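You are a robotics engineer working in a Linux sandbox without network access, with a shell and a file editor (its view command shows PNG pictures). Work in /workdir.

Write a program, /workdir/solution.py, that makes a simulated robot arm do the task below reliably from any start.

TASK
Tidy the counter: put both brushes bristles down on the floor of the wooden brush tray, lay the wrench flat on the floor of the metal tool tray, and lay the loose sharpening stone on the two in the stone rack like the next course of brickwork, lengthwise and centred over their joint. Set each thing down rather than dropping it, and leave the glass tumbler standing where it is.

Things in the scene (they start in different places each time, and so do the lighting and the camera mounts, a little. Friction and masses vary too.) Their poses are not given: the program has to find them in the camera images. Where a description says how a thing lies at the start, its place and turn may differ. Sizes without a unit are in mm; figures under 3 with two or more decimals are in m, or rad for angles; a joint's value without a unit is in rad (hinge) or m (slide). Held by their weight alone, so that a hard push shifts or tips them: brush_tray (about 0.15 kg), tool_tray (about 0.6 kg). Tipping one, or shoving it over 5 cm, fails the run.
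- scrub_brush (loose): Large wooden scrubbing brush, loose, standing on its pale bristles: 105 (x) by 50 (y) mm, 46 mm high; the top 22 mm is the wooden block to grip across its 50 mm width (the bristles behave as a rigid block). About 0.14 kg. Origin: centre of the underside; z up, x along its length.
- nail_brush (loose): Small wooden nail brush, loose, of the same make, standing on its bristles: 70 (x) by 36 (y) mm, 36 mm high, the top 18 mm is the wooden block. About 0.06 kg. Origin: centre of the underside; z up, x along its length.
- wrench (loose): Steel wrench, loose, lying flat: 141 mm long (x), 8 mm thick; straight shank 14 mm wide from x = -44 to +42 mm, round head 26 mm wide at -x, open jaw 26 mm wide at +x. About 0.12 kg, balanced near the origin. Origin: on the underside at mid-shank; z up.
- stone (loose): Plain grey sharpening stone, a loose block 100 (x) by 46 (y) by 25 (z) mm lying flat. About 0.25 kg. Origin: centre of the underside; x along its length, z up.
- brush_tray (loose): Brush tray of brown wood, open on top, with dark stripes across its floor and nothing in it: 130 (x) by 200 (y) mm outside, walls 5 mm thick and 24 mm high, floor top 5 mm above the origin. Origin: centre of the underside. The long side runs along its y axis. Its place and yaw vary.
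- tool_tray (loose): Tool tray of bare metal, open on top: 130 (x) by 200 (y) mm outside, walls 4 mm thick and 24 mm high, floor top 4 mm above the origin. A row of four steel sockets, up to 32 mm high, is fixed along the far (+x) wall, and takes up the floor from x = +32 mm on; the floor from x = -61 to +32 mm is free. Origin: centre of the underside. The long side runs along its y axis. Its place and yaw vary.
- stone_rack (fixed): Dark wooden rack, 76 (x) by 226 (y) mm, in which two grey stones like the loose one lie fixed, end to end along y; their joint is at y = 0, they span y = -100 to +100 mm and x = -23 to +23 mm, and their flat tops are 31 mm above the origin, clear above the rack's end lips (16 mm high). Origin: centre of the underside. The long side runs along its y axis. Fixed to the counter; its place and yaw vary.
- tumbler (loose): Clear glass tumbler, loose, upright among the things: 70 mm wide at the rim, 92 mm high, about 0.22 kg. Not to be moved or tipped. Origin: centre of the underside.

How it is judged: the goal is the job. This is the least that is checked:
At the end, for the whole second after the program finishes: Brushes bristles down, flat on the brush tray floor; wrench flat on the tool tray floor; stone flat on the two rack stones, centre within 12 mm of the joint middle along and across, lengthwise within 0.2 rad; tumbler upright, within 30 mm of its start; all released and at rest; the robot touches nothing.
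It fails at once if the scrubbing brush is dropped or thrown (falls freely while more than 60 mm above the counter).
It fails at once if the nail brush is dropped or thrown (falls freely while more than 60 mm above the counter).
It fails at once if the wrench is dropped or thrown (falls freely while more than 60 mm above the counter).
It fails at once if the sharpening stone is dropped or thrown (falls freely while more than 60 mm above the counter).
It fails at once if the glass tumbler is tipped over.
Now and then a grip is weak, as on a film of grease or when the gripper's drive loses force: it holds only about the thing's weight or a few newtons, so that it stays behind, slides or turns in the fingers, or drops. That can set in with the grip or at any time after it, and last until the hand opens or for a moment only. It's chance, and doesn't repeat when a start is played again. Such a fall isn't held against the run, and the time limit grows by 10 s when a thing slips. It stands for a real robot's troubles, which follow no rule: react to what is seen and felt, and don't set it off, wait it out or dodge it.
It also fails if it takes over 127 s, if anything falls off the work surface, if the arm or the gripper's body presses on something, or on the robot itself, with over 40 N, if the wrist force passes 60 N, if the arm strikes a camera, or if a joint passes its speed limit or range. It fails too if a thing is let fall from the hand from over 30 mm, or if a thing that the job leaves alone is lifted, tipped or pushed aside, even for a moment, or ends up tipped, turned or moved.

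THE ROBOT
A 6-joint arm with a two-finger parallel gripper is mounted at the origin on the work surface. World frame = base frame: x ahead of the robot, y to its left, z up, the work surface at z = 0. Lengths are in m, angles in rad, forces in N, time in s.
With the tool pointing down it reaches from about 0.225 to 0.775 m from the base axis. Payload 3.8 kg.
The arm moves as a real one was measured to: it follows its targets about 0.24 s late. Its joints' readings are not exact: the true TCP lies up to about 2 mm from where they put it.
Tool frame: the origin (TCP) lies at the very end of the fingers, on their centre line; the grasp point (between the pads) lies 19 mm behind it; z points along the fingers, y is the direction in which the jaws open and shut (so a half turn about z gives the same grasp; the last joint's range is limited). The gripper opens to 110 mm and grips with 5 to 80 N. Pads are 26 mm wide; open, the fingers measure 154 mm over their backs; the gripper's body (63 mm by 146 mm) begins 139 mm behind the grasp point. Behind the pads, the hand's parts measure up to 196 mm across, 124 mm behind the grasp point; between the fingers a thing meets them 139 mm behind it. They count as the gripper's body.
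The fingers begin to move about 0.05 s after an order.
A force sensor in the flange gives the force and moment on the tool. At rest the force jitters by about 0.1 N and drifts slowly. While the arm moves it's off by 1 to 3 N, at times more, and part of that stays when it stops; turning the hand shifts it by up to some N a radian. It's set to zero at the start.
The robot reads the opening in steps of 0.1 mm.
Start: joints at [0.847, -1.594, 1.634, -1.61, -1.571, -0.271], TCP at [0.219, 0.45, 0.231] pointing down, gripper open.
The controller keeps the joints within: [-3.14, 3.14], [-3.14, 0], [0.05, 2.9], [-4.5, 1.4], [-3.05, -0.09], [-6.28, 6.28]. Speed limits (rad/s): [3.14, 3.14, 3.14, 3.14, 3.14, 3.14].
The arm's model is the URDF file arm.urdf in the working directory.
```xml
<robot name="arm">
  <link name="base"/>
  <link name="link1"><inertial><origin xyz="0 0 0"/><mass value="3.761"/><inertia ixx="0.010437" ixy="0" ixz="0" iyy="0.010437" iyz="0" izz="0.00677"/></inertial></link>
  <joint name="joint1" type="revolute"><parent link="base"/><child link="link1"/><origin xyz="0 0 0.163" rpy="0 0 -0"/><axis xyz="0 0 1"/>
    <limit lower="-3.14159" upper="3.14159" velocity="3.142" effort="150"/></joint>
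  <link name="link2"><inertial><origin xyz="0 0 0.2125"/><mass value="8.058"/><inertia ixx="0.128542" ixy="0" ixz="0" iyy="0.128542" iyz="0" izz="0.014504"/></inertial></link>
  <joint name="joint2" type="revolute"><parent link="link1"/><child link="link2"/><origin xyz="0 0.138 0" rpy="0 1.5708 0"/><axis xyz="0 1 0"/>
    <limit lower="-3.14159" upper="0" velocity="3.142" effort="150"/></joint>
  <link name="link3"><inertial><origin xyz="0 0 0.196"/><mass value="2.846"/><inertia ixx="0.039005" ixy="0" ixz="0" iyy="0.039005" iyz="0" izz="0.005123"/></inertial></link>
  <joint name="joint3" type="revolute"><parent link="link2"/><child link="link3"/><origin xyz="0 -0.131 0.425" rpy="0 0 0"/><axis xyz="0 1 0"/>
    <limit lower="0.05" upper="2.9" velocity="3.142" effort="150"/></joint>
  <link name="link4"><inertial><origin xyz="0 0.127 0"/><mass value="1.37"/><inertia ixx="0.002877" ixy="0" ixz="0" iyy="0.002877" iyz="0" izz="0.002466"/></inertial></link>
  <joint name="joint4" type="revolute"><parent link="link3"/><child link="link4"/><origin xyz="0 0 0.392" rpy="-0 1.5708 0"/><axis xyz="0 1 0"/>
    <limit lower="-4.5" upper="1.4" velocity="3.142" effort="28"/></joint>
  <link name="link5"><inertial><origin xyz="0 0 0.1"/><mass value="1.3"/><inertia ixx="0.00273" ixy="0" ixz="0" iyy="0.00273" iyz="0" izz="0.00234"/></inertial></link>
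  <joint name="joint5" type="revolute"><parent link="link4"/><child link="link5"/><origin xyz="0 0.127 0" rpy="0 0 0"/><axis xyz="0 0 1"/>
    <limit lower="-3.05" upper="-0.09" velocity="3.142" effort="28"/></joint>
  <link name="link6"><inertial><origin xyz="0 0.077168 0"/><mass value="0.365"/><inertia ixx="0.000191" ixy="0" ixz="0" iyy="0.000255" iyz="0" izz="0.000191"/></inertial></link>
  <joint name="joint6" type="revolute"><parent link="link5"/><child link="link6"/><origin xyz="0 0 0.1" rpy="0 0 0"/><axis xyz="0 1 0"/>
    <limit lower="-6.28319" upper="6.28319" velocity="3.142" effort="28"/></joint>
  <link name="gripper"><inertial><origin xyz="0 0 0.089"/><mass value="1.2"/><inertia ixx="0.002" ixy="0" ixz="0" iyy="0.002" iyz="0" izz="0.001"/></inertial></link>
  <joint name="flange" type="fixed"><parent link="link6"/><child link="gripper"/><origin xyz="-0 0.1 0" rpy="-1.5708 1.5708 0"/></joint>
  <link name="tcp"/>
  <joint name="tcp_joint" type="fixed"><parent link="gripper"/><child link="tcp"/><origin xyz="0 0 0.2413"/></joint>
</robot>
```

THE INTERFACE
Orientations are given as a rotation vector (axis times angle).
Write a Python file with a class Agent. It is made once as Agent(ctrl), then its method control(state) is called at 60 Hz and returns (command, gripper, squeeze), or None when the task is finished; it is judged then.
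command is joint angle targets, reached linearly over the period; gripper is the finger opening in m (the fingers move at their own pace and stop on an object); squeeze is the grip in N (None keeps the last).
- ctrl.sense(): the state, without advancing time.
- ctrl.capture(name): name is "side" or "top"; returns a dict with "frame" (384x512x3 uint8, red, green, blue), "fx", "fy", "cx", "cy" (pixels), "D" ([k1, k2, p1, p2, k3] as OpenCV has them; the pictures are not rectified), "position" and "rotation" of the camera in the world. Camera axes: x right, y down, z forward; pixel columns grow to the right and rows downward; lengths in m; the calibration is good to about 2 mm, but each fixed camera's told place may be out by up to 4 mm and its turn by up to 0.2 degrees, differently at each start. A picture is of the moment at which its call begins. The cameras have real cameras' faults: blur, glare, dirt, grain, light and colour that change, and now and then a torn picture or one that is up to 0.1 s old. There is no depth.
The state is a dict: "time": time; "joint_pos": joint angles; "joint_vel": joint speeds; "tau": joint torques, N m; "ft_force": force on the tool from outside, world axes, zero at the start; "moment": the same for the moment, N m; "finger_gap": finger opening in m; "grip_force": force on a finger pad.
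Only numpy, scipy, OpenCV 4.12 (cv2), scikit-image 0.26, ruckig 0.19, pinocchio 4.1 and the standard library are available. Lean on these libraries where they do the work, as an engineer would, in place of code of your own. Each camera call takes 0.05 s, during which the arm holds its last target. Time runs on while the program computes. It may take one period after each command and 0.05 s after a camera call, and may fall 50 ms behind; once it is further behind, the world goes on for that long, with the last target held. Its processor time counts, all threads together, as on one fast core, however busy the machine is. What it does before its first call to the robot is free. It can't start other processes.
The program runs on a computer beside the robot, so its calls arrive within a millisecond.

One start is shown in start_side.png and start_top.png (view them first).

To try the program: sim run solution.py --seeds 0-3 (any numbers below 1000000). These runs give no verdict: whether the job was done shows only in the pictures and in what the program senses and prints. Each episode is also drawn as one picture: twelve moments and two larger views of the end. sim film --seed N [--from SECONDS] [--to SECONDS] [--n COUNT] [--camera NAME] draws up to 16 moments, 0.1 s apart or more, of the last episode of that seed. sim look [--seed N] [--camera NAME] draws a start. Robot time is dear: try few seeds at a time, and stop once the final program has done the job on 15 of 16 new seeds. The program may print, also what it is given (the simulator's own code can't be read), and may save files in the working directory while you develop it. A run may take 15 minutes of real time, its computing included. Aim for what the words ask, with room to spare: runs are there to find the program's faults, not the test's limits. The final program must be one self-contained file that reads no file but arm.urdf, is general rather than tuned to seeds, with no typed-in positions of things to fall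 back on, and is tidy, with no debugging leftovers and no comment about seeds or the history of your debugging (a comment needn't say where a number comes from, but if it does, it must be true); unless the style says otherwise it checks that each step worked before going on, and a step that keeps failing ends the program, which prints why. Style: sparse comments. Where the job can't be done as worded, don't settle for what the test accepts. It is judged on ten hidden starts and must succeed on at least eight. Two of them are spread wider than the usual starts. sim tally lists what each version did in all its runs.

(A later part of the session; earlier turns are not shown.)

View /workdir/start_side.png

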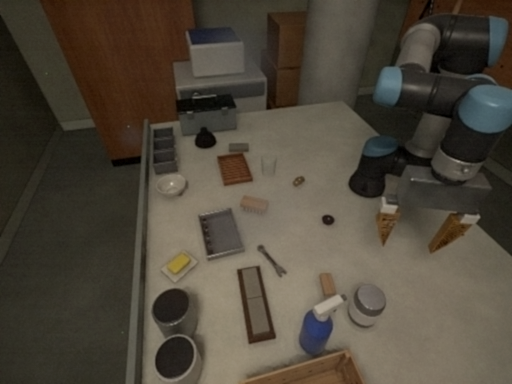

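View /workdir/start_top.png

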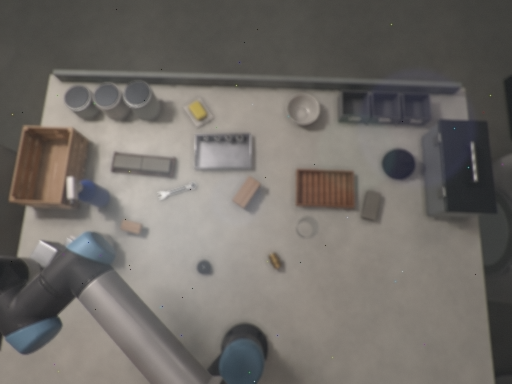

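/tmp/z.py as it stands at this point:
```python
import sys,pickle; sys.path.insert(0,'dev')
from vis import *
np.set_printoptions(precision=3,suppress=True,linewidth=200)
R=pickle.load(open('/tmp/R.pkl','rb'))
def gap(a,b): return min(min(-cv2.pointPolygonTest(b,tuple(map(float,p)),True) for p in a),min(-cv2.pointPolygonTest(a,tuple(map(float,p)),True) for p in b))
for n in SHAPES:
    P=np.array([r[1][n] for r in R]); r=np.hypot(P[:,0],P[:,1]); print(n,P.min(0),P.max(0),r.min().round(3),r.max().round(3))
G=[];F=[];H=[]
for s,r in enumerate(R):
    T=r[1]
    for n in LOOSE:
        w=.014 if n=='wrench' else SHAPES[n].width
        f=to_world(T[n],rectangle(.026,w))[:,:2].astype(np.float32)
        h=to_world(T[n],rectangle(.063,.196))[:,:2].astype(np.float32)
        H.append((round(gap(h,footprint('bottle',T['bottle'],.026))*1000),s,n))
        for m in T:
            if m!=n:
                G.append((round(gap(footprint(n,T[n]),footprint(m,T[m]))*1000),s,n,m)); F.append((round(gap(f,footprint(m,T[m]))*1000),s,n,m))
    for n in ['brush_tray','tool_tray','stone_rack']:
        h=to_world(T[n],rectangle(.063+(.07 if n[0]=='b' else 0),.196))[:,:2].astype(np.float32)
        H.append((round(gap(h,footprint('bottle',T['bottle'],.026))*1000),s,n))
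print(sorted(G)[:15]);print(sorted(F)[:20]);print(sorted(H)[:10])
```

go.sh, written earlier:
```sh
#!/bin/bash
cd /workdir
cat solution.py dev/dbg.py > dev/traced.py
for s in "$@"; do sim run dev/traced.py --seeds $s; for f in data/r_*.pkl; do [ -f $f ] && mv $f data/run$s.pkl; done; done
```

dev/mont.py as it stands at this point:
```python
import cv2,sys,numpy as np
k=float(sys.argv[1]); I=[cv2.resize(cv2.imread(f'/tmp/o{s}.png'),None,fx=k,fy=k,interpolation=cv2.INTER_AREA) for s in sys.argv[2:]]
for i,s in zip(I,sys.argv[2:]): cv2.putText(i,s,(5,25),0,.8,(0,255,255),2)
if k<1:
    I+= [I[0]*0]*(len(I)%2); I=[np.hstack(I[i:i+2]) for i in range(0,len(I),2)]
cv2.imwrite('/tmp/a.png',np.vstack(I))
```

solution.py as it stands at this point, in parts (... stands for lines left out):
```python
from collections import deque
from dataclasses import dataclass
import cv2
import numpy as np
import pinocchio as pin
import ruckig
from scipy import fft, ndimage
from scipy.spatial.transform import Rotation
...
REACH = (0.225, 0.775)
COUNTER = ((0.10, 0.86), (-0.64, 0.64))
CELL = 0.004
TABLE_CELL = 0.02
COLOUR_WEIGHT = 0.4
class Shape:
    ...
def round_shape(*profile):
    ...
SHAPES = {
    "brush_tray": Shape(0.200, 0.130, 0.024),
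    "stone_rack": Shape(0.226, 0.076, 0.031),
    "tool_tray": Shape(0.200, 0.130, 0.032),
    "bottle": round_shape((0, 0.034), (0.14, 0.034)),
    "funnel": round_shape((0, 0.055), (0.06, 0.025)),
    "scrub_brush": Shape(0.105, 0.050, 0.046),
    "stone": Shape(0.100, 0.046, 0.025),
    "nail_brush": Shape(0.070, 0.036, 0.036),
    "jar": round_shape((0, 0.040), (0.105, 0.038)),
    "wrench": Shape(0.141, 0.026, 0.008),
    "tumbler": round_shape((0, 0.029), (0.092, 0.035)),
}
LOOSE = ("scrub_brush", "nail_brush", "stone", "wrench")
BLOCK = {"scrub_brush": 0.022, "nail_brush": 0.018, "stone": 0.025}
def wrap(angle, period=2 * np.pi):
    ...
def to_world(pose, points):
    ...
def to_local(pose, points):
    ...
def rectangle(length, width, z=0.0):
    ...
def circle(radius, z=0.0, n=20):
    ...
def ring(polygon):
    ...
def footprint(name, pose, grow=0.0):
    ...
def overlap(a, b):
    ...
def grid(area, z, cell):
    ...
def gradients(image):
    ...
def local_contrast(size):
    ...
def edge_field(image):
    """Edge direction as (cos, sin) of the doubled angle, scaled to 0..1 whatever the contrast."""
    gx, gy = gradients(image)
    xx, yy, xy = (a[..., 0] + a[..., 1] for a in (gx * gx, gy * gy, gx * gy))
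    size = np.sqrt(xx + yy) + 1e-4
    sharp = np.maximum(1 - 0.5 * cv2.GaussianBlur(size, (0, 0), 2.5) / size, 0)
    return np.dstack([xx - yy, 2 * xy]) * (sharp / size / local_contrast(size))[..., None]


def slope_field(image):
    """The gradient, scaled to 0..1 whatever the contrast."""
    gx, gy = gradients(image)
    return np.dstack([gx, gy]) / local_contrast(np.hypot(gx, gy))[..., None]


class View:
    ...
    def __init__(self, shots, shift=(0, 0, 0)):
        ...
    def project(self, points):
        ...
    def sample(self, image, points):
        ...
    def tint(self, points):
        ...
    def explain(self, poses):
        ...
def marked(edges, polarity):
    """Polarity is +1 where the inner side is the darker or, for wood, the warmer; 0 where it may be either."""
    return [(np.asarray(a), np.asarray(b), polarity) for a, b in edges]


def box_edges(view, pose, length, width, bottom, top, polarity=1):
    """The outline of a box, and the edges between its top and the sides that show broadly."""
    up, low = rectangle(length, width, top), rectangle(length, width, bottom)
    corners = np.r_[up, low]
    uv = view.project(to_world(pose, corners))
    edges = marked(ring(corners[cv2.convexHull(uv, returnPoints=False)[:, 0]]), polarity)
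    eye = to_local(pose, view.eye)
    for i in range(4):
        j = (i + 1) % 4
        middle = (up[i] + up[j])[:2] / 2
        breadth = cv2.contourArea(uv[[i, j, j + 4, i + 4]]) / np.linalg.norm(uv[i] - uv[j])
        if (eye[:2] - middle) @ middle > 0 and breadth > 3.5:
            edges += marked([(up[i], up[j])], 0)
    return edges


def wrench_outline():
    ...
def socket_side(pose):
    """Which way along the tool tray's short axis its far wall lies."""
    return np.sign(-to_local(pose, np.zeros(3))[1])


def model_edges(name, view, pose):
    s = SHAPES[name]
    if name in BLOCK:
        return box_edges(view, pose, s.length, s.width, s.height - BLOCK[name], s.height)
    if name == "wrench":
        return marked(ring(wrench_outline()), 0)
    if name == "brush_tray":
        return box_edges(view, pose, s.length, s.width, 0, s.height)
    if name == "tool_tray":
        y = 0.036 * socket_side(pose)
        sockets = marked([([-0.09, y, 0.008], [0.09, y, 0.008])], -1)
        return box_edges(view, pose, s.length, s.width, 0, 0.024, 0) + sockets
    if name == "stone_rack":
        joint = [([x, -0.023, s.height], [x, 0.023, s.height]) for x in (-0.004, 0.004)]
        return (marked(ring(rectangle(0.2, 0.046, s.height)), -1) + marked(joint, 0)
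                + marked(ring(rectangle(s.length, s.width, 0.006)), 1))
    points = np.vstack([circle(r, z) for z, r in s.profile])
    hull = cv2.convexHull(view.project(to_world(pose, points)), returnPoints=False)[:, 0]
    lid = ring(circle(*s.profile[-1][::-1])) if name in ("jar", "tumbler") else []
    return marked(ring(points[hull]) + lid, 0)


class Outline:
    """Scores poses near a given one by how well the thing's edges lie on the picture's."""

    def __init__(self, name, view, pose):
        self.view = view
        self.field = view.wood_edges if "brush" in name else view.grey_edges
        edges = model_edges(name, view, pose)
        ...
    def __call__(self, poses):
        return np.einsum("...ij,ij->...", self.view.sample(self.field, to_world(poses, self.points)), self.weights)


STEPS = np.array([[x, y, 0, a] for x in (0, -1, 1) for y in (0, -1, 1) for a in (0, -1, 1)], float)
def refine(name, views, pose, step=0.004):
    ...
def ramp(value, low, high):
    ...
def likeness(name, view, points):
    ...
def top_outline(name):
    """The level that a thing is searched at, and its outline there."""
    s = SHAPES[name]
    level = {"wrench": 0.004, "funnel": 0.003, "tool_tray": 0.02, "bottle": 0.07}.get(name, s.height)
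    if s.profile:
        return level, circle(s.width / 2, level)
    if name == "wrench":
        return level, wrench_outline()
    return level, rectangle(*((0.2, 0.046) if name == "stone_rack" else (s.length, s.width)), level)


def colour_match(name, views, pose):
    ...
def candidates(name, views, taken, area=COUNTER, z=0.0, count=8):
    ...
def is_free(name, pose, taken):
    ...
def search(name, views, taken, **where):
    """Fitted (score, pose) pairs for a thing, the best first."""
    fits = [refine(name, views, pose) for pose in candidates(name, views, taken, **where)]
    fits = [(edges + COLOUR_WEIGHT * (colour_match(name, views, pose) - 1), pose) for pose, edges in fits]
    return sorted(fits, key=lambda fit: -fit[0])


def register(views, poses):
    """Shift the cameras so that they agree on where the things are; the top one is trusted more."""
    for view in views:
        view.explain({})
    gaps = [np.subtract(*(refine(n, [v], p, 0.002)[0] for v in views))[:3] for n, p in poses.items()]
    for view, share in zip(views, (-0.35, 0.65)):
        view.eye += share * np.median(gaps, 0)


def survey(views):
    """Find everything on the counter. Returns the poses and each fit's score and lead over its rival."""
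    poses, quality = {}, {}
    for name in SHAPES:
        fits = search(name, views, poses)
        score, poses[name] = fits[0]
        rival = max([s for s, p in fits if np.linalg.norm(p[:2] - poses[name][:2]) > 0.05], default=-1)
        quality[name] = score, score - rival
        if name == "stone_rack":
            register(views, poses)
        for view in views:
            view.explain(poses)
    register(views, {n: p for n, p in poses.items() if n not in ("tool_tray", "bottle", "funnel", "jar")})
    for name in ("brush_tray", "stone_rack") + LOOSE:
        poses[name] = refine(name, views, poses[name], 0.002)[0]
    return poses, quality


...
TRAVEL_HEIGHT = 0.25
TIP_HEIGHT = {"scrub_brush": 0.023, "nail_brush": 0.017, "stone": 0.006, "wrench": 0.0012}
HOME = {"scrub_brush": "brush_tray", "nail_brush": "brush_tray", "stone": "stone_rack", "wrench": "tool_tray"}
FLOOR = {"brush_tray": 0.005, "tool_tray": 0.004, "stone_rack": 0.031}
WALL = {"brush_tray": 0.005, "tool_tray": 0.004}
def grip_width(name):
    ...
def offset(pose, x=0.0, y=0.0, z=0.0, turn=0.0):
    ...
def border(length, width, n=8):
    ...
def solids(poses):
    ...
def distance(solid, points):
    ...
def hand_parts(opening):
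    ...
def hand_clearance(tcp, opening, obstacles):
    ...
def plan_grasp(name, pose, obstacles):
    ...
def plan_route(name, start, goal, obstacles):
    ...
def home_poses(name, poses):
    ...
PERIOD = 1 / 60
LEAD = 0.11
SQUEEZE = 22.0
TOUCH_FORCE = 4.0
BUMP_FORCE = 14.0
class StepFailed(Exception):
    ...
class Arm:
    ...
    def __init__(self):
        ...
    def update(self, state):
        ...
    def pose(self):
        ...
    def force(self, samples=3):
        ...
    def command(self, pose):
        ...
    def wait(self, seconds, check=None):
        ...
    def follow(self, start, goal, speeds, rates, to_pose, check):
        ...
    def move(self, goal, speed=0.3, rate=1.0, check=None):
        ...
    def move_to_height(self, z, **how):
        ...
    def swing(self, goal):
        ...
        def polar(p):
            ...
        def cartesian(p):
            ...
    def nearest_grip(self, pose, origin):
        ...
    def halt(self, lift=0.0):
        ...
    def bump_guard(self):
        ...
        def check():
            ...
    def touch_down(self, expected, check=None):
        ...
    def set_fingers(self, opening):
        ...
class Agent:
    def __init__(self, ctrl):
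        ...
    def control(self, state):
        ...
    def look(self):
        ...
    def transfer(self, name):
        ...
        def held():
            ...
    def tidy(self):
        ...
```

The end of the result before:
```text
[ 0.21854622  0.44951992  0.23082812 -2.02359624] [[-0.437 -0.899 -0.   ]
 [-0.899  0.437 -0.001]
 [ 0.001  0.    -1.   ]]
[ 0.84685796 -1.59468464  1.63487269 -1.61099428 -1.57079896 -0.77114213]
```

```bash
cd /workdir; time dev/go.sh 27
```

```text
seed 27: ran (59.93 s, 1.28 s of it while the program computed)
  peaks (forces smoothed over 0.04 s; joint_speed as a share of its limit): {'wrist_N': 9.41, 'joint_speed': 0.51}
  printed:
    stone gap 0.04411 21.994863075378674 room 0.05410074163472931 -0.0 0.074 8.1333
    route [[0.426, -0.369, 0.059, -2.473], [0.669, -0.057, 0.059, -1.67]]
    level 0.00018336545306572166 12.1667
    floor 0.0003956515748135825
    wrench gap 0.01166 21.976894699037075 room 0.0444403743614311 -0.0 0.042 21.6167
    route [[0.466, 0.087, 0.055, -2.908], [0.606, -0.309, 0.055, -4.813]]
    level -0.0003109379399257213 26.8667
    nail_brush gap 0.0341 21.970266686124056 room 0.07626120603780018 -0.0 0.064 35.4833
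    route [[0.479, 0.187, 0.067, -3.142], [0.635, 0.146, 0.067, -3.112]]
    level 8.128458800822982e-05 39.5667
    scrub_brush gap 0.048510000000000005 21.891748113557696 room 0.13947826134095523 -0.0 0.078 48.5
    route [[0.38, -0.24, 0.086, -2.509], [0.633, 0.235, 0.086, -1.541]]
    level 0.00011250466890057667 54.3333
seed 27 drawn, picture: /workdir/pics/film_39_27.png
1 run

real	1m28.015s
user	0m0.054s
sys	0m0.019s
```

View /workdir/pics/film_39_27.png

```bash
cd /workdir; python -c "import matplotlib" ; cat > dev/plot.py <<'E'
import pickle,sys,numpy as np,cv2
d=pickle.load(open(f'data/run{sys.argv[1]}.pkl','rb')); L=d['log']
t=np.array([l[0]['time'] for l in L]); t0,t1=(float(sys.argv[2]),float(sys.argv[3])) if len(sys.argv)>2 else (0,t[-1])
F=np.array([l[0]['ft_force'] for l in L]);M=np.array([l[0]['moment'] for l in L])
P=[('z',np.array([[l[1][2],l[2][2]] for l in L])),('F',F),('M',M),('gap',np.array([[l[0]['finger_gap'],l[3]] for l in L])),('grip',np.array([[l[0]['grip_force']] for l in L]))]
m=(t>=t0)&(t<=t1); out=[]
for n,A in P:
    im=np.full((220,1600,3),255,np.uint8); A=A[m]; lo,hi=A.min(),A.max()+1e-9
    for k in range(int(t0)+1,int(t1)+1):
        x=int((k-t0)/(t1-t0)*1600); cv2.line(im,(x,0),(x,220),(225,225,225)); 
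        if t1-t0<30 or k%5==0: cv2.putText(im,str(k),(x,215),0,.4,(0,0,0))
    for a,c in zip(A.T,[(0,0,255),(0,160,0),(255,0,0)]):
        cv2.polylines(im,[np.c_[(t[m]-t0)/(t1-t0)*1600,205-(a-lo)/(hi-lo)*190].astype(np.int32)],False,c,1,cv2.LINE_AA)
    cv2.putText(im,f'{n} {lo:.4f}..{hi:.4f}',(5,14),0,.5,(0,0,0)); out.append(im)
cv2.imwrite('/tmp/p.png',np.vstack(out))
E
python dev/plot.py 27 6 29; cat > dev/looks.py <<'E'
import pickle,sys,numpy as np,cv2
d=pickle.load(open(f'data/run{sys.argv[1]}.pkl','rb')); rows=[]
for i in sys.argv[2:]:
    sh=d['looks'][int(i)][1]; ims=[]
    for n,(x0,y0,x1,y1),k in [('top',(80,100,420,270),3.4),('side',(170,120,380,350),2.52)]:
        im=np.mean([f['frame'] for f in sh[n]],0)[y0:y1,x0:x1,::-1]
        ims.append(cv2.resize(np.clip(im*190/np.median(im),0,255).astype(np.uint8),None,fx=k,fy=k,interpolation=cv2.INTER_CUBIC)[:575])
    rows.append(np.hstack(ims))
cv2.imwrite('/tmp/a.png',np.vstack(rows))
E
python dev/looks.py 27 1 4
```

View /tmp/p.png

View /tmp/a.png

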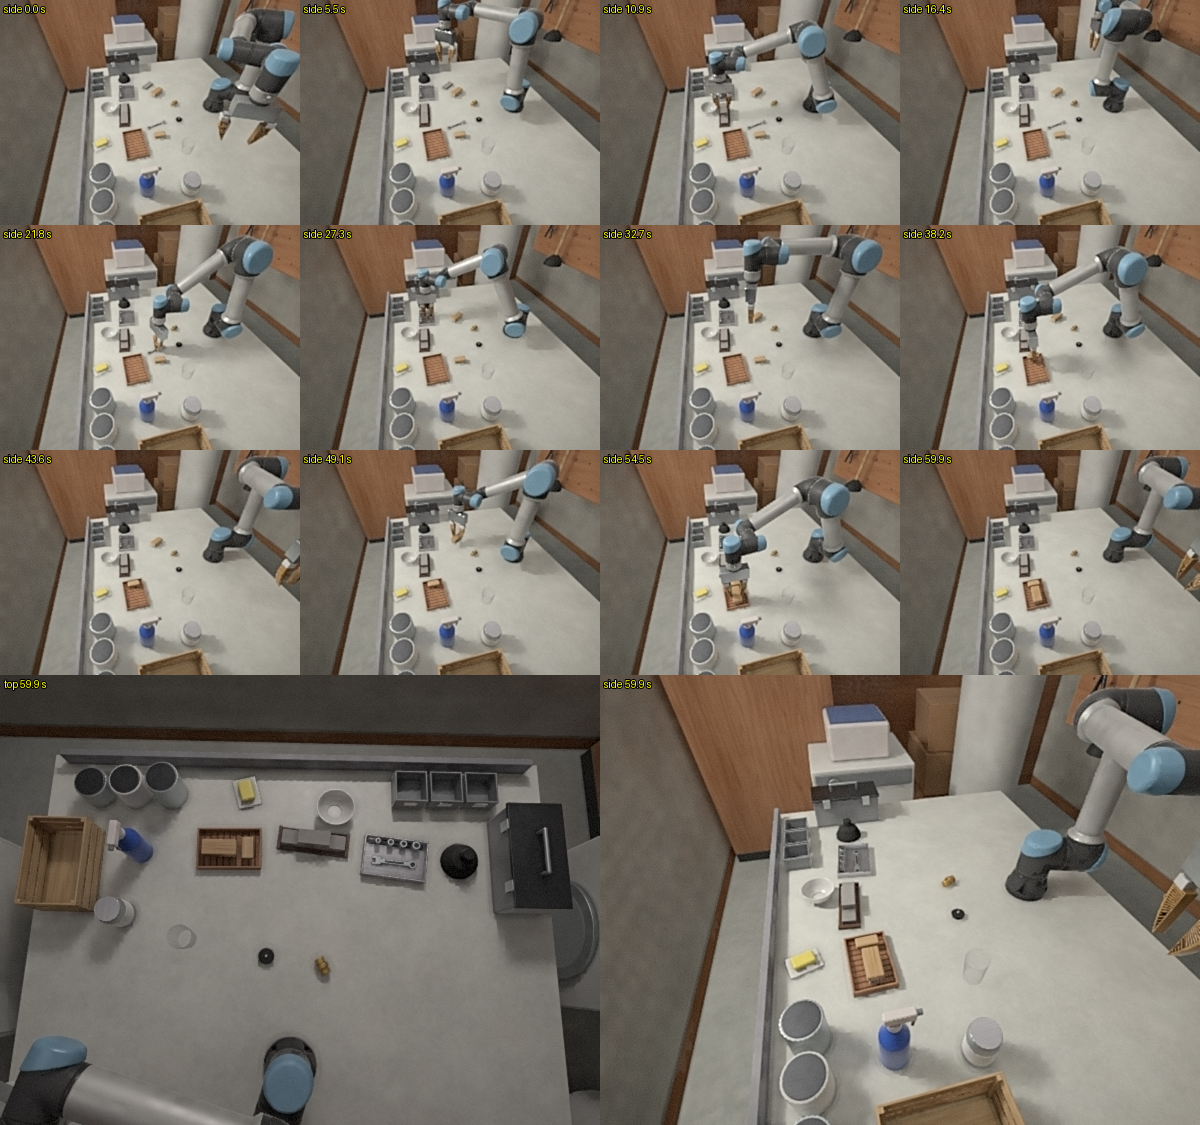

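```text
Traceback (most recent call last):
  File "<string>", line 1, in <module>
    import matplotlib
ModuleNotFoundError: No module named 'matplotlib'
```

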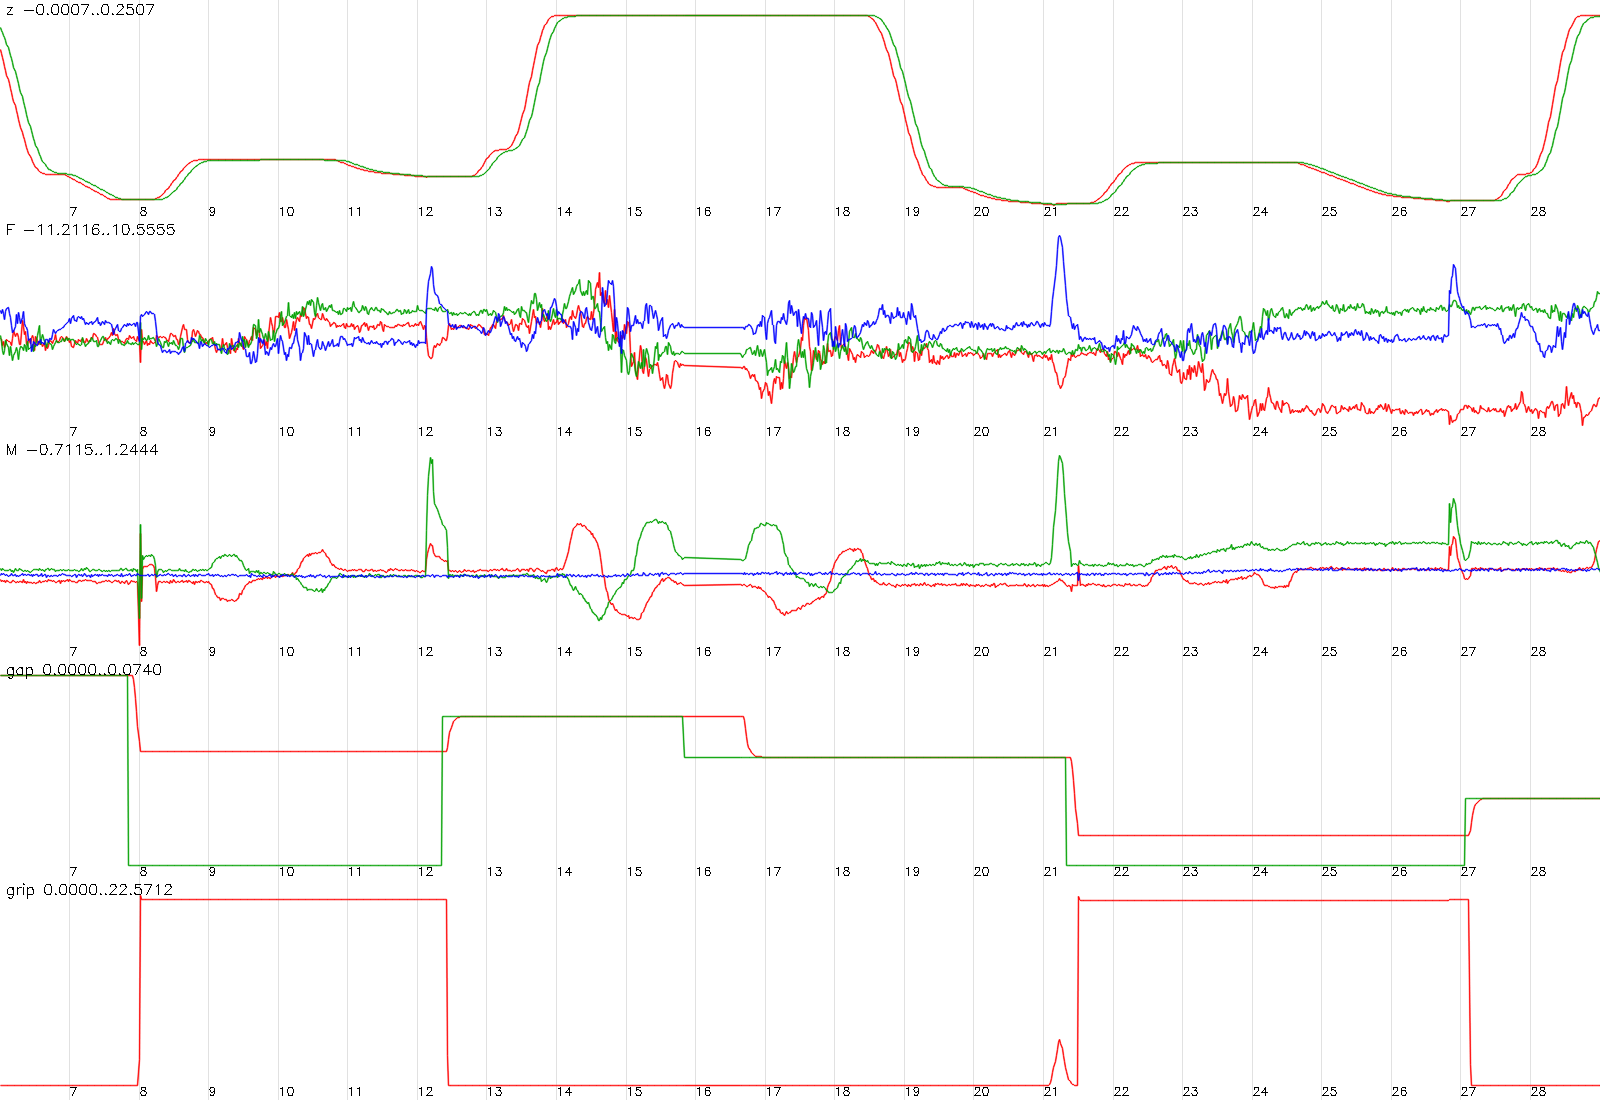

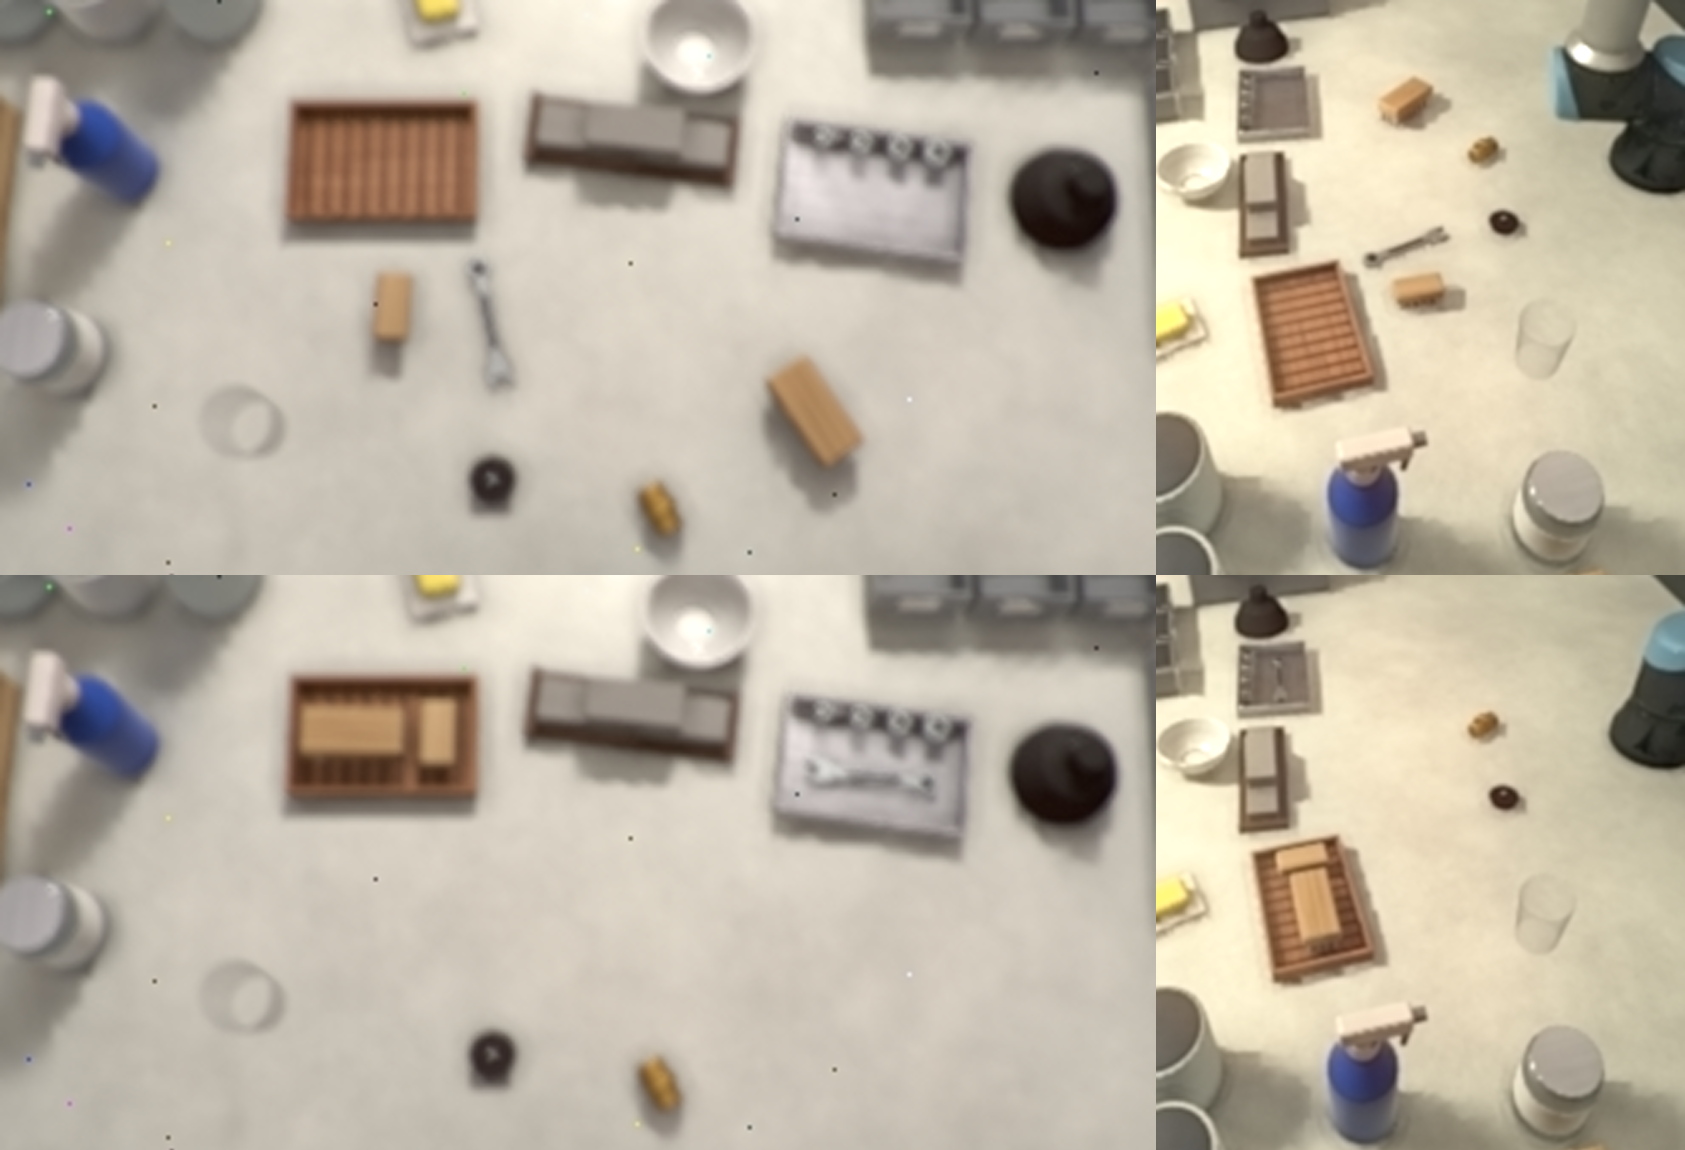

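```bash
cd /workdir; cat > solution.py <<'E'
"""Tidy the counter: brushes into the brush tray, wrench into the tool tray, stone onto the rack.

Things are found by fitting their edges and colours in both cameras. Each is gripped from above, carried
low, set down by touch and then checked in new pictures; what is not in its place is found and moved again.
Poses are (x, y, z, yaw), with x of a thing's own frame along its long side.
"""
import copy
from collections import Counter, deque
from dataclasses import dataclass

import cv2
import numpy as np
import pinocchio as pin
import ruckig
from scipy import fft, ndimage
from scipy.spatial.transform import Rotation

cv2.setNumThreads(1)


# ---------------------------------------------------------------- shapes

@dataclass(frozen=True)
class Shape:
    """Outer size. Round things also have a profile of (height, radius)."""
    length: float
    width: float
    height: float
    profile: tuple = ()


def round_shape(*profile):
    diameter = 2 * max(r for _, r in profile)
    return Shape(diameter, diameter, profile[-1][0], profile)


# In the order of search, the most distinct first. Bottle, funnel and jar are clutter to keep clear of.
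SHAPES = {
    "brush_tray": Shape(0.200, 0.130, 0.024),
    "stone_rack": Shape(0.226, 0.076, 0.031),
    "tool_tray": Shape(0.200, 0.130, 0.032),
    "bottle": round_shape((0, 0.034), (0.14, 0.034)),
    "funnel": round_shape((0, 0.055), (0.06, 0.025)),
    "scrub_brush": Shape(0.105, 0.050, 0.046),
    "stone": Shape(0.100, 0.046, 0.025),
    "nail_brush": Shape(0.070, 0.036, 0.036),
    "jar": round_shape((0, 0.040), (0.105, 0.038)),
    "wrench": Shape(0.141, 0.026, 0.008),
    "tumbler": round_shape((0, 0.029), (0.092, 0.035)),
}
HOME = {"stone": "stone_rack", "wrench": "tool_tray", "nail_brush": "brush_tray", "scrub_brush": "brush_tray"}
FLOOR = {"brush_tray": 0.005, "tool_tray": 0.004, "stone_rack": 0.031}
WALL = {"brush_tray": 0.005, "tool_tray": 0.004}
WALL_HEIGHT = 0.024
BLOCK = {"scrub_brush": 0.022, "nail_brush": 0.018, "stone": 0.025}


def wrap(angle, period=2 * np.pi):
    return (angle + period / 2) % period - period / 2


def to_world(pose, points):
    """Points (n, 3) of a thing's frame, for poses (..., 4)."""
    pose = np.asarray(pose, float)[..., None, :]
    c, s = np.cos(pose[..., 3]), np.sin(pose[..., 3])
    x, y, z = np.asarray(points, float).T
    return np.stack([c * x - s * y, s * x + c * y, z + 0 * c], -1) + pose[..., :3]


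def to_local(pose, points):
    d = np.asarray(points, float) - pose[:3]
    c, s = np.cos(pose[3]), np.sin(pose[3])
    return np.stack([c * d[..., 0] + s * d[..., 1], c * d[..., 1] - s * d[..., 0], d[..., 2]], -1)


def offset(pose, x=0.0, y=0.0, z=0.0, turn=0.0):
    return np.r_[to_world(pose, [[x, y, z]])[0], pose[3] + turn]


def rectangle(length, width, z=0.0):
    return np.array([[-1, -1, 0], [1, -1, 0], [1, 1, 0], [-1, 1, 0]]) * [length / 2, width / 2, 0] + [0, 0, z]


def circle(radius, z=0.0, n=20):
    a = np.arange(n) * 2 * np.pi / n
    return np.c_[radius * np.cos(a), radius * np.sin(a), np.full(n, z)]


def ring(polygon):
    return list(zip(polygon, np.roll(polygon, -1, 0)))


def border(length, width, z=0.0, n=8):
    return np.vstack([np.linspace(a, b, n, endpoint=False) for a, b in ring(rectangle(length, width, z))])


def wrench_outline():
    half = np.array([[-70.5, 4], [-65, 11], [-57, 13], [-49, 11], [-43, 7],
                     [43, 7], [49, 11], [57, 13], [65, 11], [70.5, 4]]) / 1000
    outline = np.r_[half * [1, -1], half[::-1]]
    return np.c_[outline, np.full(len(outline), SHAPES["wrench"].height / 2)]


def footprint(name, pose):
    s = SHAPES[name]
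    local = circle(s.width / 2) if s.profile else rectangle(s.length, s.width)
    return to_world(pose, local)[:, :2].astype(np.float32)


def overlap(a, b):
    return cv2.intersectConvexConvex(a, b)[0] / min(cv2.contourArea(a), cv2.contourArea(b))


def socket_side(pose):
    """Which way along the tool tray's short axis its far wall lies."""
    return np.sign(-to_local(pose, np.zeros(3))[1])


# ---------------------------------------------------------------- seeing

REACH = (0.225, 0.775)
COUNTER = ((0.10, 0.86), (-0.64, 0.64))
CELL = 0.004
TABLE_CELL = 0.02
COLOUR_WEIGHT = 0.4
STATIC_WEIGHT = 0.7


def grid(area, z, cell):
    y, x = np.meshgrid(np.arange(*area[1], cell), np.arange(*area[0], cell))
    return np.dstack([x, y, np.full_like(x, z)])


def ramp(value, low, high):
    return np.clip((value - low) / (high - low), 0, 1)


def gradients(image):
    return cv2.Scharr(image, cv2.CV_32F, 1, 0), cv2.Scharr(image, cv2.CV_32F, 0, 1)


def local_contrast(size):
    return cv2.dilate(size, np.ones((5, 5))) + 3 * np.percentile(size[::4, ::4], 30) + 0.02


def edge_field(image):
    """Edge direction as (cos, sin) of the doubled angle, scaled to 0..1 whatever the contrast."""
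    gx, gy = gradients(image)
    xx, yy, xy = (a[..., 0] + a[..., 1] for a in (gx * gx, gy * gy, gx * gy))
    size = np.sqrt(xx + yy) + 1e-4
    sharp = np.maximum(1 - 0.5 * cv2.GaussianBlur(size, (0, 0), 2.5) / size, 0)
    return np.dstack([xx - yy, 2 * xy]) * (sharp / size / local_contrast(size))[..., None]


def slope_field(image):
    """The gradient, scaled to 0..1 whatever the contrast."""
    gx, gy = gradients(image)
    return np.dstack([gx, gy]) / local_contrast(np.hypot(gx, gy))[..., None]


def clean_picture(shots):
    """A trimmed mean against grain, flicker and torn frames, with stuck pixels filled in."""
    stack = np.stack([s["frame"] for s in shots])
    image = (stack.sum(0, dtype=np.float32) - stack.max(0) - stack.min(0)) / (len(shots) - 2)
    around = np.ones((3, 3), np.uint8)
    around[1, 1] = 0
    stuck = (image > cv2.dilate(image, around) + 12) | (image < cv2.erode(image, around) - 12)
    return np.where(stuck.any(2, keepdims=True), cv2.medianBlur(image, 3), image)


class View:
    """What one camera shows: colour as log brightness, warmth and greenness, and edges."""

    def __init__(self, shots):
        self.camera = shots[0]
        self.eye = np.array(self.camera["position"])
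        self.rotation = Rotation.from_rotvec(self.camera["rotation"]).as_matrix()
        r, g, b = np.moveaxis(np.log(cv2.GaussianBlur(clean_picture(shots), (0, 0), 0.6) + 12), 2, 0)
        bright, warm = (r + g + b) / 3, r - b
        self.colour = np.dstack([bright, warm, g - (r + b) / 2])
        edges = edge_field(self.colour[..., :2])
        self.wood_edges = np.dstack([edges, slope_field(warm - 0.15 * bright)])
        self.grey_edges = np.dstack([edges, slope_field(-bright)])
        grey = np.clip((bright - 2.4) * 78, 0, 255).astype(np.uint8)
        ridge = np.abs(cv2.medianBlur(grey, 15).astype(np.float32) / 78 + 2.4 - bright)
        self.ridge = cv2.GaussianBlur(ridge, (0, 0), 0.8)
        self.table = ndimage.median_filter(self.sample(self.colour, grid(COUNTER, 0, TABLE_CELL)), (17, 17, 1))
        self.unexplained = np.ones_like(bright)
        self.earlier = None

    def since(self, earlier):
        """This view, with the edges that an earlier one also has counting for less."""
        view = copy.copy(self)
        view.earlier, view.unexplained = earlier, self.unexplained.copy()
        view.wood_edges = self.wood_edges - STATIC_WEIGHT * earlier.wood_edges
        view.grey_edges = self.grey_edges - STATIC_WEIGHT * earlier.grey_edges
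        view.ridge = self.ridge - STATIC_WEIGHT * earlier.ridge
        return view

    def project(self, points):
        c = self.camera
        p = (points - self.eye) @ self.rotation
        x, y = p[..., 0] / p[..., 2], p[..., 1] / p[..., 2]
        k1, k2, p1, p2, k3 = c["D"]
        r2 = x * x + y * y
        radial = 1 + r2 * (k1 + r2 * (k2 + r2 * k3))
        u = x * radial + 2 * p1 * x * y + p2 * (r2 + 2 * x * x)
        v = y * radial + 2 * p2 * x * y + p1 * (r2 + 2 * y * y)
        return np.stack([u * c["fx"] + c["cx"], v * c["fy"] + c["cy"]], -1).astype(np.float32)

    def sample(self, image, points):
        uv = self.project(points)
        out = cv2.remap(image, uv if uv.ndim == 3 else uv[None], None, cv2.INTER_CUBIC,
                        borderMode=cv2.BORDER_REPLICATE)
        return out if uv.ndim == 3 else out[0]

    def tint(self, points):
        """Colour against the bare counter's, at points (rows, columns, 3)."""
        cells = ((points[..., 1::-1] - [COUNTER[1][0], COUNTER[0][0]]) / TABLE_CELL).astype(np.float32)
        table = cv2.remap(self.table, cells, None, cv2.INTER_LINEAR, borderMode=cv2.BORDER_REPLICATE)
        return self.sample(self.colour, points) - table

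    def level_edges(self, points):
        """The edge field of the picture as laid out on a level grid."""
        field = edge_field(self.sample(self.colour[..., :2], points))
        if self.earlier:
            field -= STATIC_WEIGHT * edge_field(self.sample(self.earlier.colour[..., :2], points))
        return field * self.sample(self.unexplained, points)[..., None]

    def explain(self, poses):
        """Mask the given things, so that nothing else is fitted to their edges."""
        self.unexplained[:] = 1
        for name, pose in poses.items():
            s = SHAPES[name]
            levels = [circle(r, z) for z, r in s.profile] or [rectangle(s.length, s.width, z) for z in (0, s.height)]
            hull = np.rint(cv2.convexHull(self.project(to_world(pose, np.vstack(levels))))).astype(np.int32)
            cv2.fillConvexPoly(self.unexplained, hull, 0)
            cv2.polylines(self.unexplained, [hull], True, 0, 2)


def marked(edges, polarity):
    """Polarity is +1 where the inner side is the darker or, for wood, the warmer; 0 where it may be either."""
    return [(np.asarray(a), np.asarray(b), polarity) for a, b in edges]


def box_edges(view, pose, length, width, bottom, top, polarity):
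    """The outline of a box, and the edges between its top and the sides that show broadly."""
    up, low = rectangle(length, width, top), rectangle(length, width, bottom)
    corners = np.r_[up, low]
    uv = view.project(to_world(pose, corners))
    edges = marked(ring(corners[cv2.convexHull(uv, returnPoints=False)[:, 0]]), polarity)
    eye = to_local(pose, view.eye)
    for i in range(4):
        j = (i + 1) % 4
        middle = (up[i] + up[j])[:2] / 2
        breadth = cv2.contourArea(uv[[i, j, j + 4, i + 4]]) / np.linalg.norm(uv[i] - uv[j])
        if (eye[:2] - middle) @ middle > 0 and breadth > 3.5:
            edges += marked([(up[i], up[j])], 0)
    return edges


def model_edges(name, view, pose):
    s = SHAPES[name]
    if name in BLOCK:
        on_counter = pose[2] == 0
        return box_edges(view, pose, s.length, s.width, s.height - BLOCK[name], s.height, int(on_counter))
    if name == "wrench":
        return marked(ring(wrench_outline()), 0)
    if name == "brush_tray":
        return box_edges(view, pose, s.length, s.width, 0, WALL_HEIGHT, 1)
    if name == "tool_tray":
        y = 0.036 * socket_side(pose)
        sockets = marked([([-0.09, y, 0.008], [0.09, y, 0.008])], -1)
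        return box_edges(view, pose, s.length, s.width, 0, WALL_HEIGHT, 0) + sockets
    if name == "stone_rack":
        joint = [([x, -0.023, s.height], [x, 0.023, s.height]) for x in (-0.004, 0.004)]
        return (marked(ring(rectangle(0.2, 0.046, s.height)), -1) + marked(joint, 0)
                + marked(ring(rectangle(s.length, s.width, 0.006)), 1))
    points = np.vstack([circle(r, z) for z, r in s.profile])
    hull = cv2.convexHull(view.project(to_world(pose, points)), returnPoints=False)[:, 0]
    lid = ring(circle(*s.profile[-1][::-1])) if name in ("jar", "tumbler") else []
    return marked(ring(points[hull]) + lid, 0)


class Outline:
    """Scores poses near a given one by how well the thing's edges lie on the picture's."""

    def __init__(self, name, view, pose):
        self.view = view
        self.field = view.wood_edges if "brush" in name else view.grey_edges
        edges = model_edges(name, view, pose)
        ends = view.project(to_world(pose, [p for a, b, _ in edges for p in (a, b)])).reshape(-1, 2, 2)
        centre = view.project(to_world(pose, [[0, 0, SHAPES[name].height]]))[0]
        points, weights = [], []
        for (a, b, polarity), (u, v) in zip(edges, ends):
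            length = np.hypot(*(v - u)) + 1e-6
            normal = np.array([u[1] - v[1], v[0] - u[0]]) / length
            x, y = normal * np.copysign(1, normal @ (centre - u))
            k = 0.3 if polarity else 1
            n = int(length / 2 + 0.7)
            points += [a + (b - a) * (i + 0.5) / n for i in range(n)]
            weights += [(k * (x * x - y * y), k * 2 * x * y, 0.7 * polarity * x, 0.7 * polarity * y)] * n
        self.points = np.array(points)
        self.weights = np.array(weights) / len(weights) * view.sample(view.unexplained, to_world(pose, points))[:, None]

    def __call__(self, poses):
        return np.einsum("...ij,ij->...", self.view.sample(self.field, to_world(poses, self.points)), self.weights)


def edge_match(name, views, pose):
    return np.mean([Outline(name, view, pose)(pose) for view in views])


def refine(name, views, pose, step=0.004):
    """Pattern search for the best edge match nearby. Returns the pose and its score."""
    pose = np.array(pose, float)
    outlines = [Outline(name, view, pose) for view in views]
    s = SHAPES[name]
    turns = (0,) if s.profile else (0, -2 / s.length, 2 / s.length)
    moves = np.array([[x, y, 0, turn] for x in (0, -1, 1) for y in (0, -1, 1) for turn in turns], float)
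    for _ in range(14):
        scores = np.mean([outline(pose + step * moves) for outline in outlines], 0)
        best = scores.argmax()
        pose += step * moves[best]
        step /= 1 if best else 2
        if step < 0.0004:
            break
    return pose, scores[best]


def likeness(name, view, points):
    """How well the colour at each point suits a thing's material, from 0 to 1."""
    bright, warm, green = np.moveaxis(view.tint(points), -1, 0)
    neutral = ramp(np.abs(warm), 0.3, 0.18)
    if name == "brush_tray":
        return ramp(warm, 0.06, 0.22)
    if "brush" in name:
        return ramp(warm, 0.06, 0.2) * ramp(warm, 0.68, 0.54) * ramp(green, 0.13, 0.07) * ramp(-bright, 0.65, 0.45)
    if name == "wrench":
        return ramp(view.sample(view.ridge, points), 0.015, 0.08) * neutral * view.sample(view.unexplained, points)
    if "stone" in name:
        return ramp(-bright, 0.03, 0.15) * ramp(-bright, 1.2, 0.9) * neutral
    if name == "bottle":
        return ramp(-warm, 0.15, 0.4)
    if name == "funnel":
        return ramp(-bright, 0.4, 0.9)
    if name == "tumbler":
        return ramp(np.abs(bright), 0.35, 0.2) * neutral
    return neutral


def level_outline(name):
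    """The level that a thing is searched at, and its outline there."""
    s = SHAPES[name]
    level = {"wrench": 0.004, "funnel": 0.003, "tool_tray": 0.02, "bottle": 0.07}.get(name, s.height)
    if s.profile:
        return level, circle(s.width / 2, level)
    if name == "wrench":
        return level, wrench_outline()
    return level, rectangle(*((0.2, 0.046) if name == "stone_rack" else (s.length, s.width)), level)


def colour_match(name, views, pose):
    s = SHAPES[name]
    level, outline = level_outline(name)
    outline = np.r_[outline, (outline + np.roll(outline, 1, 0)) / 2]
    inside = to_world(pose, np.vstack([outline * [k, min(k, 0.6), 1] for k in (0.2, 0.45, 0.7, 0.85)]))
    match = np.array([likeness(name, view, inside[None]).mean() for view in views])
    if name in HOME and name != "stone":  # a stone's shadow has the stone's colour
        outside = to_world(pose, border(s.length + 0.024, s.width + 0.02, level, 6))
        match -= [0.7 * likeness(name, view, outside[None]).mean() for view in views]
    return 0.7 * match.max() + 0.3 * match.min()


def is_free(name, pose, taken):
    if not REACH[0] < np.hypot(*pose[:2]) < (0.95 if name in ("bottle", "funnel") else REACH[1]):
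        return False
    mine = footprint(name, pose)
    return all(overlap(mine, footprint(n, p)) < 0.15 for n, p in taken.items())


def candidates(name, views, taken, area, z, count=8):
    """Peaks of the correlation of a thing's outline and colour with the views, over place and yaw."""
    s = SHAPES[name]
    level, outline = level_outline(name)
    points = grid(area, z + level, CELL)
    size = points.shape[:2]
    field = np.mean([view.level_edges(points) for view in views], 0)
    colour = np.mean([likeness(name, view, points) for view in views], 0)
    spectra = fft.rfft2(np.stack([field[..., 0], field[..., 1], colour]))
    rim = np.vstack([np.linspace(a, b, int(np.linalg.norm(b - a) / 0.001) + 1, endpoint=False)
                     for a, b in ring(outline)])
    along = np.roll(rim, -1, 0) - rim
    heading = np.arctan2(along[:, 1], along[:, 0])
    core = np.vstack([rim * k for k in (0.3, 0.55, 0.75)])

    def cells(local, yaw):
        return tuple((np.rint(-to_world([0, 0, 0, yaw], local)[:, :2] / CELL).astype(int) % size).T)

    yaws = np.linspace(0, np.pi, 1 if s.profile else int(s.length / CELL), endpoint=False)
    scores = np.empty((len(yaws), *size), np.float32)
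    for k, yaw in enumerate(yaws):
        kernels = np.zeros((3, *size), np.float32)
        np.add.at(kernels[0], cells(rim, yaw), np.cos(2 * (heading + yaw)) / len(rim))
        np.add.at(kernels[1], cells(rim, yaw), -np.sin(2 * (heading + yaw)) / len(rim))
        np.add.at(kernels[2], cells(core, yaw), COLOUR_WEIGHT / len(core))
        scores[k] = fft.irfft2((fft.rfft2(kernels) * spectra).sum(0), size)
    best = scores.max(0)
    peaks = np.argwhere(best == cv2.dilate(best, np.ones((3, 3))))
    found = []
    for i, j in peaks[np.argsort(-best[tuple(peaks.T)])][:200]:
        pose = np.array([*points[i, j, :2], z, yaws[scores[:, i, j].argmax()]])
        if is_free(name, pose, taken):
            found.append(pose)
            if len(found) == count:
                break
    return found


def fit(name, views, pose, step=0.004):
    pose, edges = refine(name, views, pose, step)
    return edges + COLOUR_WEIGHT * (colour_match(name, views, pose) - 1), pose


def search(name, views, taken, area=COUNTER, levels=(0.0,)):
    """Fitted (score, pose) pairs for a thing, the best first."""
    fits = [fit(name, views, pose) for z in levels for pose in candidates(name, views, taken, area, z)]
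    return sorted(fits, key=lambda pair: -pair[0])


def register(views, poses):
    """Shift the cameras so that they agree on where the things are; the top one is trusted more."""
    for view in views:
        view.explain({})
    gaps = [np.subtract(*(refine(n, [view], p, 0.002)[0] for view in views))[:3] for n, p in poses.items()]
    for view, share in zip(views, (-0.35, 0.65)):
        view.eye += share * np.median(gaps, 0)


def survey(views):
    """Find everything on the counter. Returns the poses and each fit's score and lead over its rival."""
    poses, quality = {}, {}
    for name in SHAPES:
        fits = search(name, views, poses)
        score, poses[name] = fits[0]
        rival = max([s for s, p in fits if np.linalg.norm(p[:2] - poses[name][:2]) > 0.05], default=-1)
        quality[name] = score, score - rival
        if name == "stone_rack":
            register(views, poses)
        for view in views:
            view.explain(poses)
    register(views, {n: poses[n] for n in ("brush_tray", "stone_rack", "tumbler", *HOME)})
    for name in ("brush_tray", "stone_rack", *HOME):
        poses[name] = refine(name, views, poses[name], 0.002)[0]
    return poses, quality


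E
cat > /tmp/z.py <<'E'
import sys,pickle,time; sys.path.insert(0,'.')
from solution import *
np.set_printoptions(precision=4,suppress=True,linewidth=200)
d=pickle.load(open(f'data/run{sys.argv[1]}.pkl','rb'))
V0=[View(s) for s in d['looks'][0][1].values()]; P,Q=survey(V0)
for (t,sh,poses),n in zip(d['looks'][1:],HOME):
    V=[View(s) for s in sh.values()]
    for v,v0 in zip(V,V0): v.eye=v0.eye
    others={k:p for k,p in poses.items() if k!=n and k not in FLOOR}
    for v in V: v.explain(others)
    W=[v.since(v0) for v,v0 in zip(V,V0)]
    print(n,poses[n],'old',edge_match(n,V,P[n]),edge_match(n,V0,P[n]))
    t=time.time()
    for sc,p in search(n,W,others,levels=(0,.005,.018,.031))[:6]: print('   ',round(sc,3),p,to_local(poses[n],p[:3])*1000,edge_match(n,W,p))
    print(time.time()-t)
E
python /tmp/z.py 27
```

```text
stone [ 0.6685 -0.0575  0.031  -1.6697] old -0.07269564 0.5560124
    0.173 [ 0.672 -0.058  0.031  1.478] [0.1519 3.5323 0.    ] 0.17311522
    0.151 [ 0.6795 -0.0725  0.018   1.498 ] [ 13.8403  12.4277 -13.    ] 0.15206338
    0.145 [ 0.657  -0.0885  0.      1.3423] [ 31.9842  -8.3821 -31.    ] 0.15488532
    0.141 [ 0.657  -0.0885  0.      1.3366] [ 31.9842  -8.3821 -31.    ] 0.15452713
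    0.137 [ 0.681  -0.087   0.005   1.5023] [ 28.1212  15.3524 -26.    ] 0.13505553
    0.135 [ 0.6835 -0.0605  0.005   1.488 ] [  1.5039  15.223  -26.    ] 0.13889617
0.6973781585693359
wrench [ 0.6061 -0.3085  0.004  -4.8131] old 0.007064217 0.38369194
    0.032 [ 0.603  -0.3095  0.      1.5354] [-1.2612  2.9617 -4.    ] 0.20243427
    0.026 [ 0.6015 -0.3075  0.018   1.3865] [ 0.578   4.6551 14.    ] 0.21380192
    0.007 [ 0.6025 -0.3055  0.005   1.5284] [2.6683 3.8611 1.    ] 0.16581649
    -0.047 [ 0.6065 -0.2865  0.018   1.4386] [21.9741  1.7907 14.    ] 0.13208973
    -0.052 [ 0.602  -0.2885  0.031   1.3865] [19.532  6.067 27.   ] 0.15913671
    -0.061 [ 0.602  -0.2885  0.031   1.3819] [19.532  6.067 27.   ] 0.15913957
0.8620719909667969
nail_brush [ 0.6353  0.146   0.005  -3.1116] old -0.03433688 0.67691976
    0.277 [0.6365 0.142  0.018  0.0143] [-1.1089  4.0616 13.    ] 0.3274471
    0.161 [ 0.638   0.1495  0.005  -0.0429] [-2.8332 -3.39    0.    ] 0.18270144
    0.091 [0.637  0.149  0.031  3.1425] [-1.8187 -2.9202 26.    ] 0.21558252
    0.077 [0.6375 0.1495 0.031  0.0143] [-2.3334 -3.405  26.    ] 0.21772052
    0.006 [0.6365 0.1605 0.018  0.    ] [ -1.6639 -14.43    13.    ] 0.13112815
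    -0.006 [0.637  0.1405 0.031  0.0143] [-1.5637  5.576  26.    ] 0.13602784
0.6088862419128418
scrub_brush [ 0.6326  0.235   0.005  -1.5408] old -0.009249311 0.6096122
    0.308 [0.6345 0.2335 0.005  1.5803] [1.5428 1.8544 0.    ] 0.3578236
    0.304 [0.6335 0.2385 0.018  1.5708] [-3.4849  1.0048 13.    ] 0.34218457
    0.285 [0.6345 0.233  0.005  1.5898] [2.0426 1.8394 0.    ] 0.3582394
    0.284 [0.6335 0.239  0.018  1.5708] [-3.9847  1.0198 13.    ] 0.34353554
    0.241 [0.6335 0.232  0.031  1.5613] [ 3.0121  0.8099 26.    ] 0.29209018
    0.238 [0.6335 0.2245 0.018  1.5708] [10.5088  0.5849 13.    ] 0.3380088
0.7561886310577393
```

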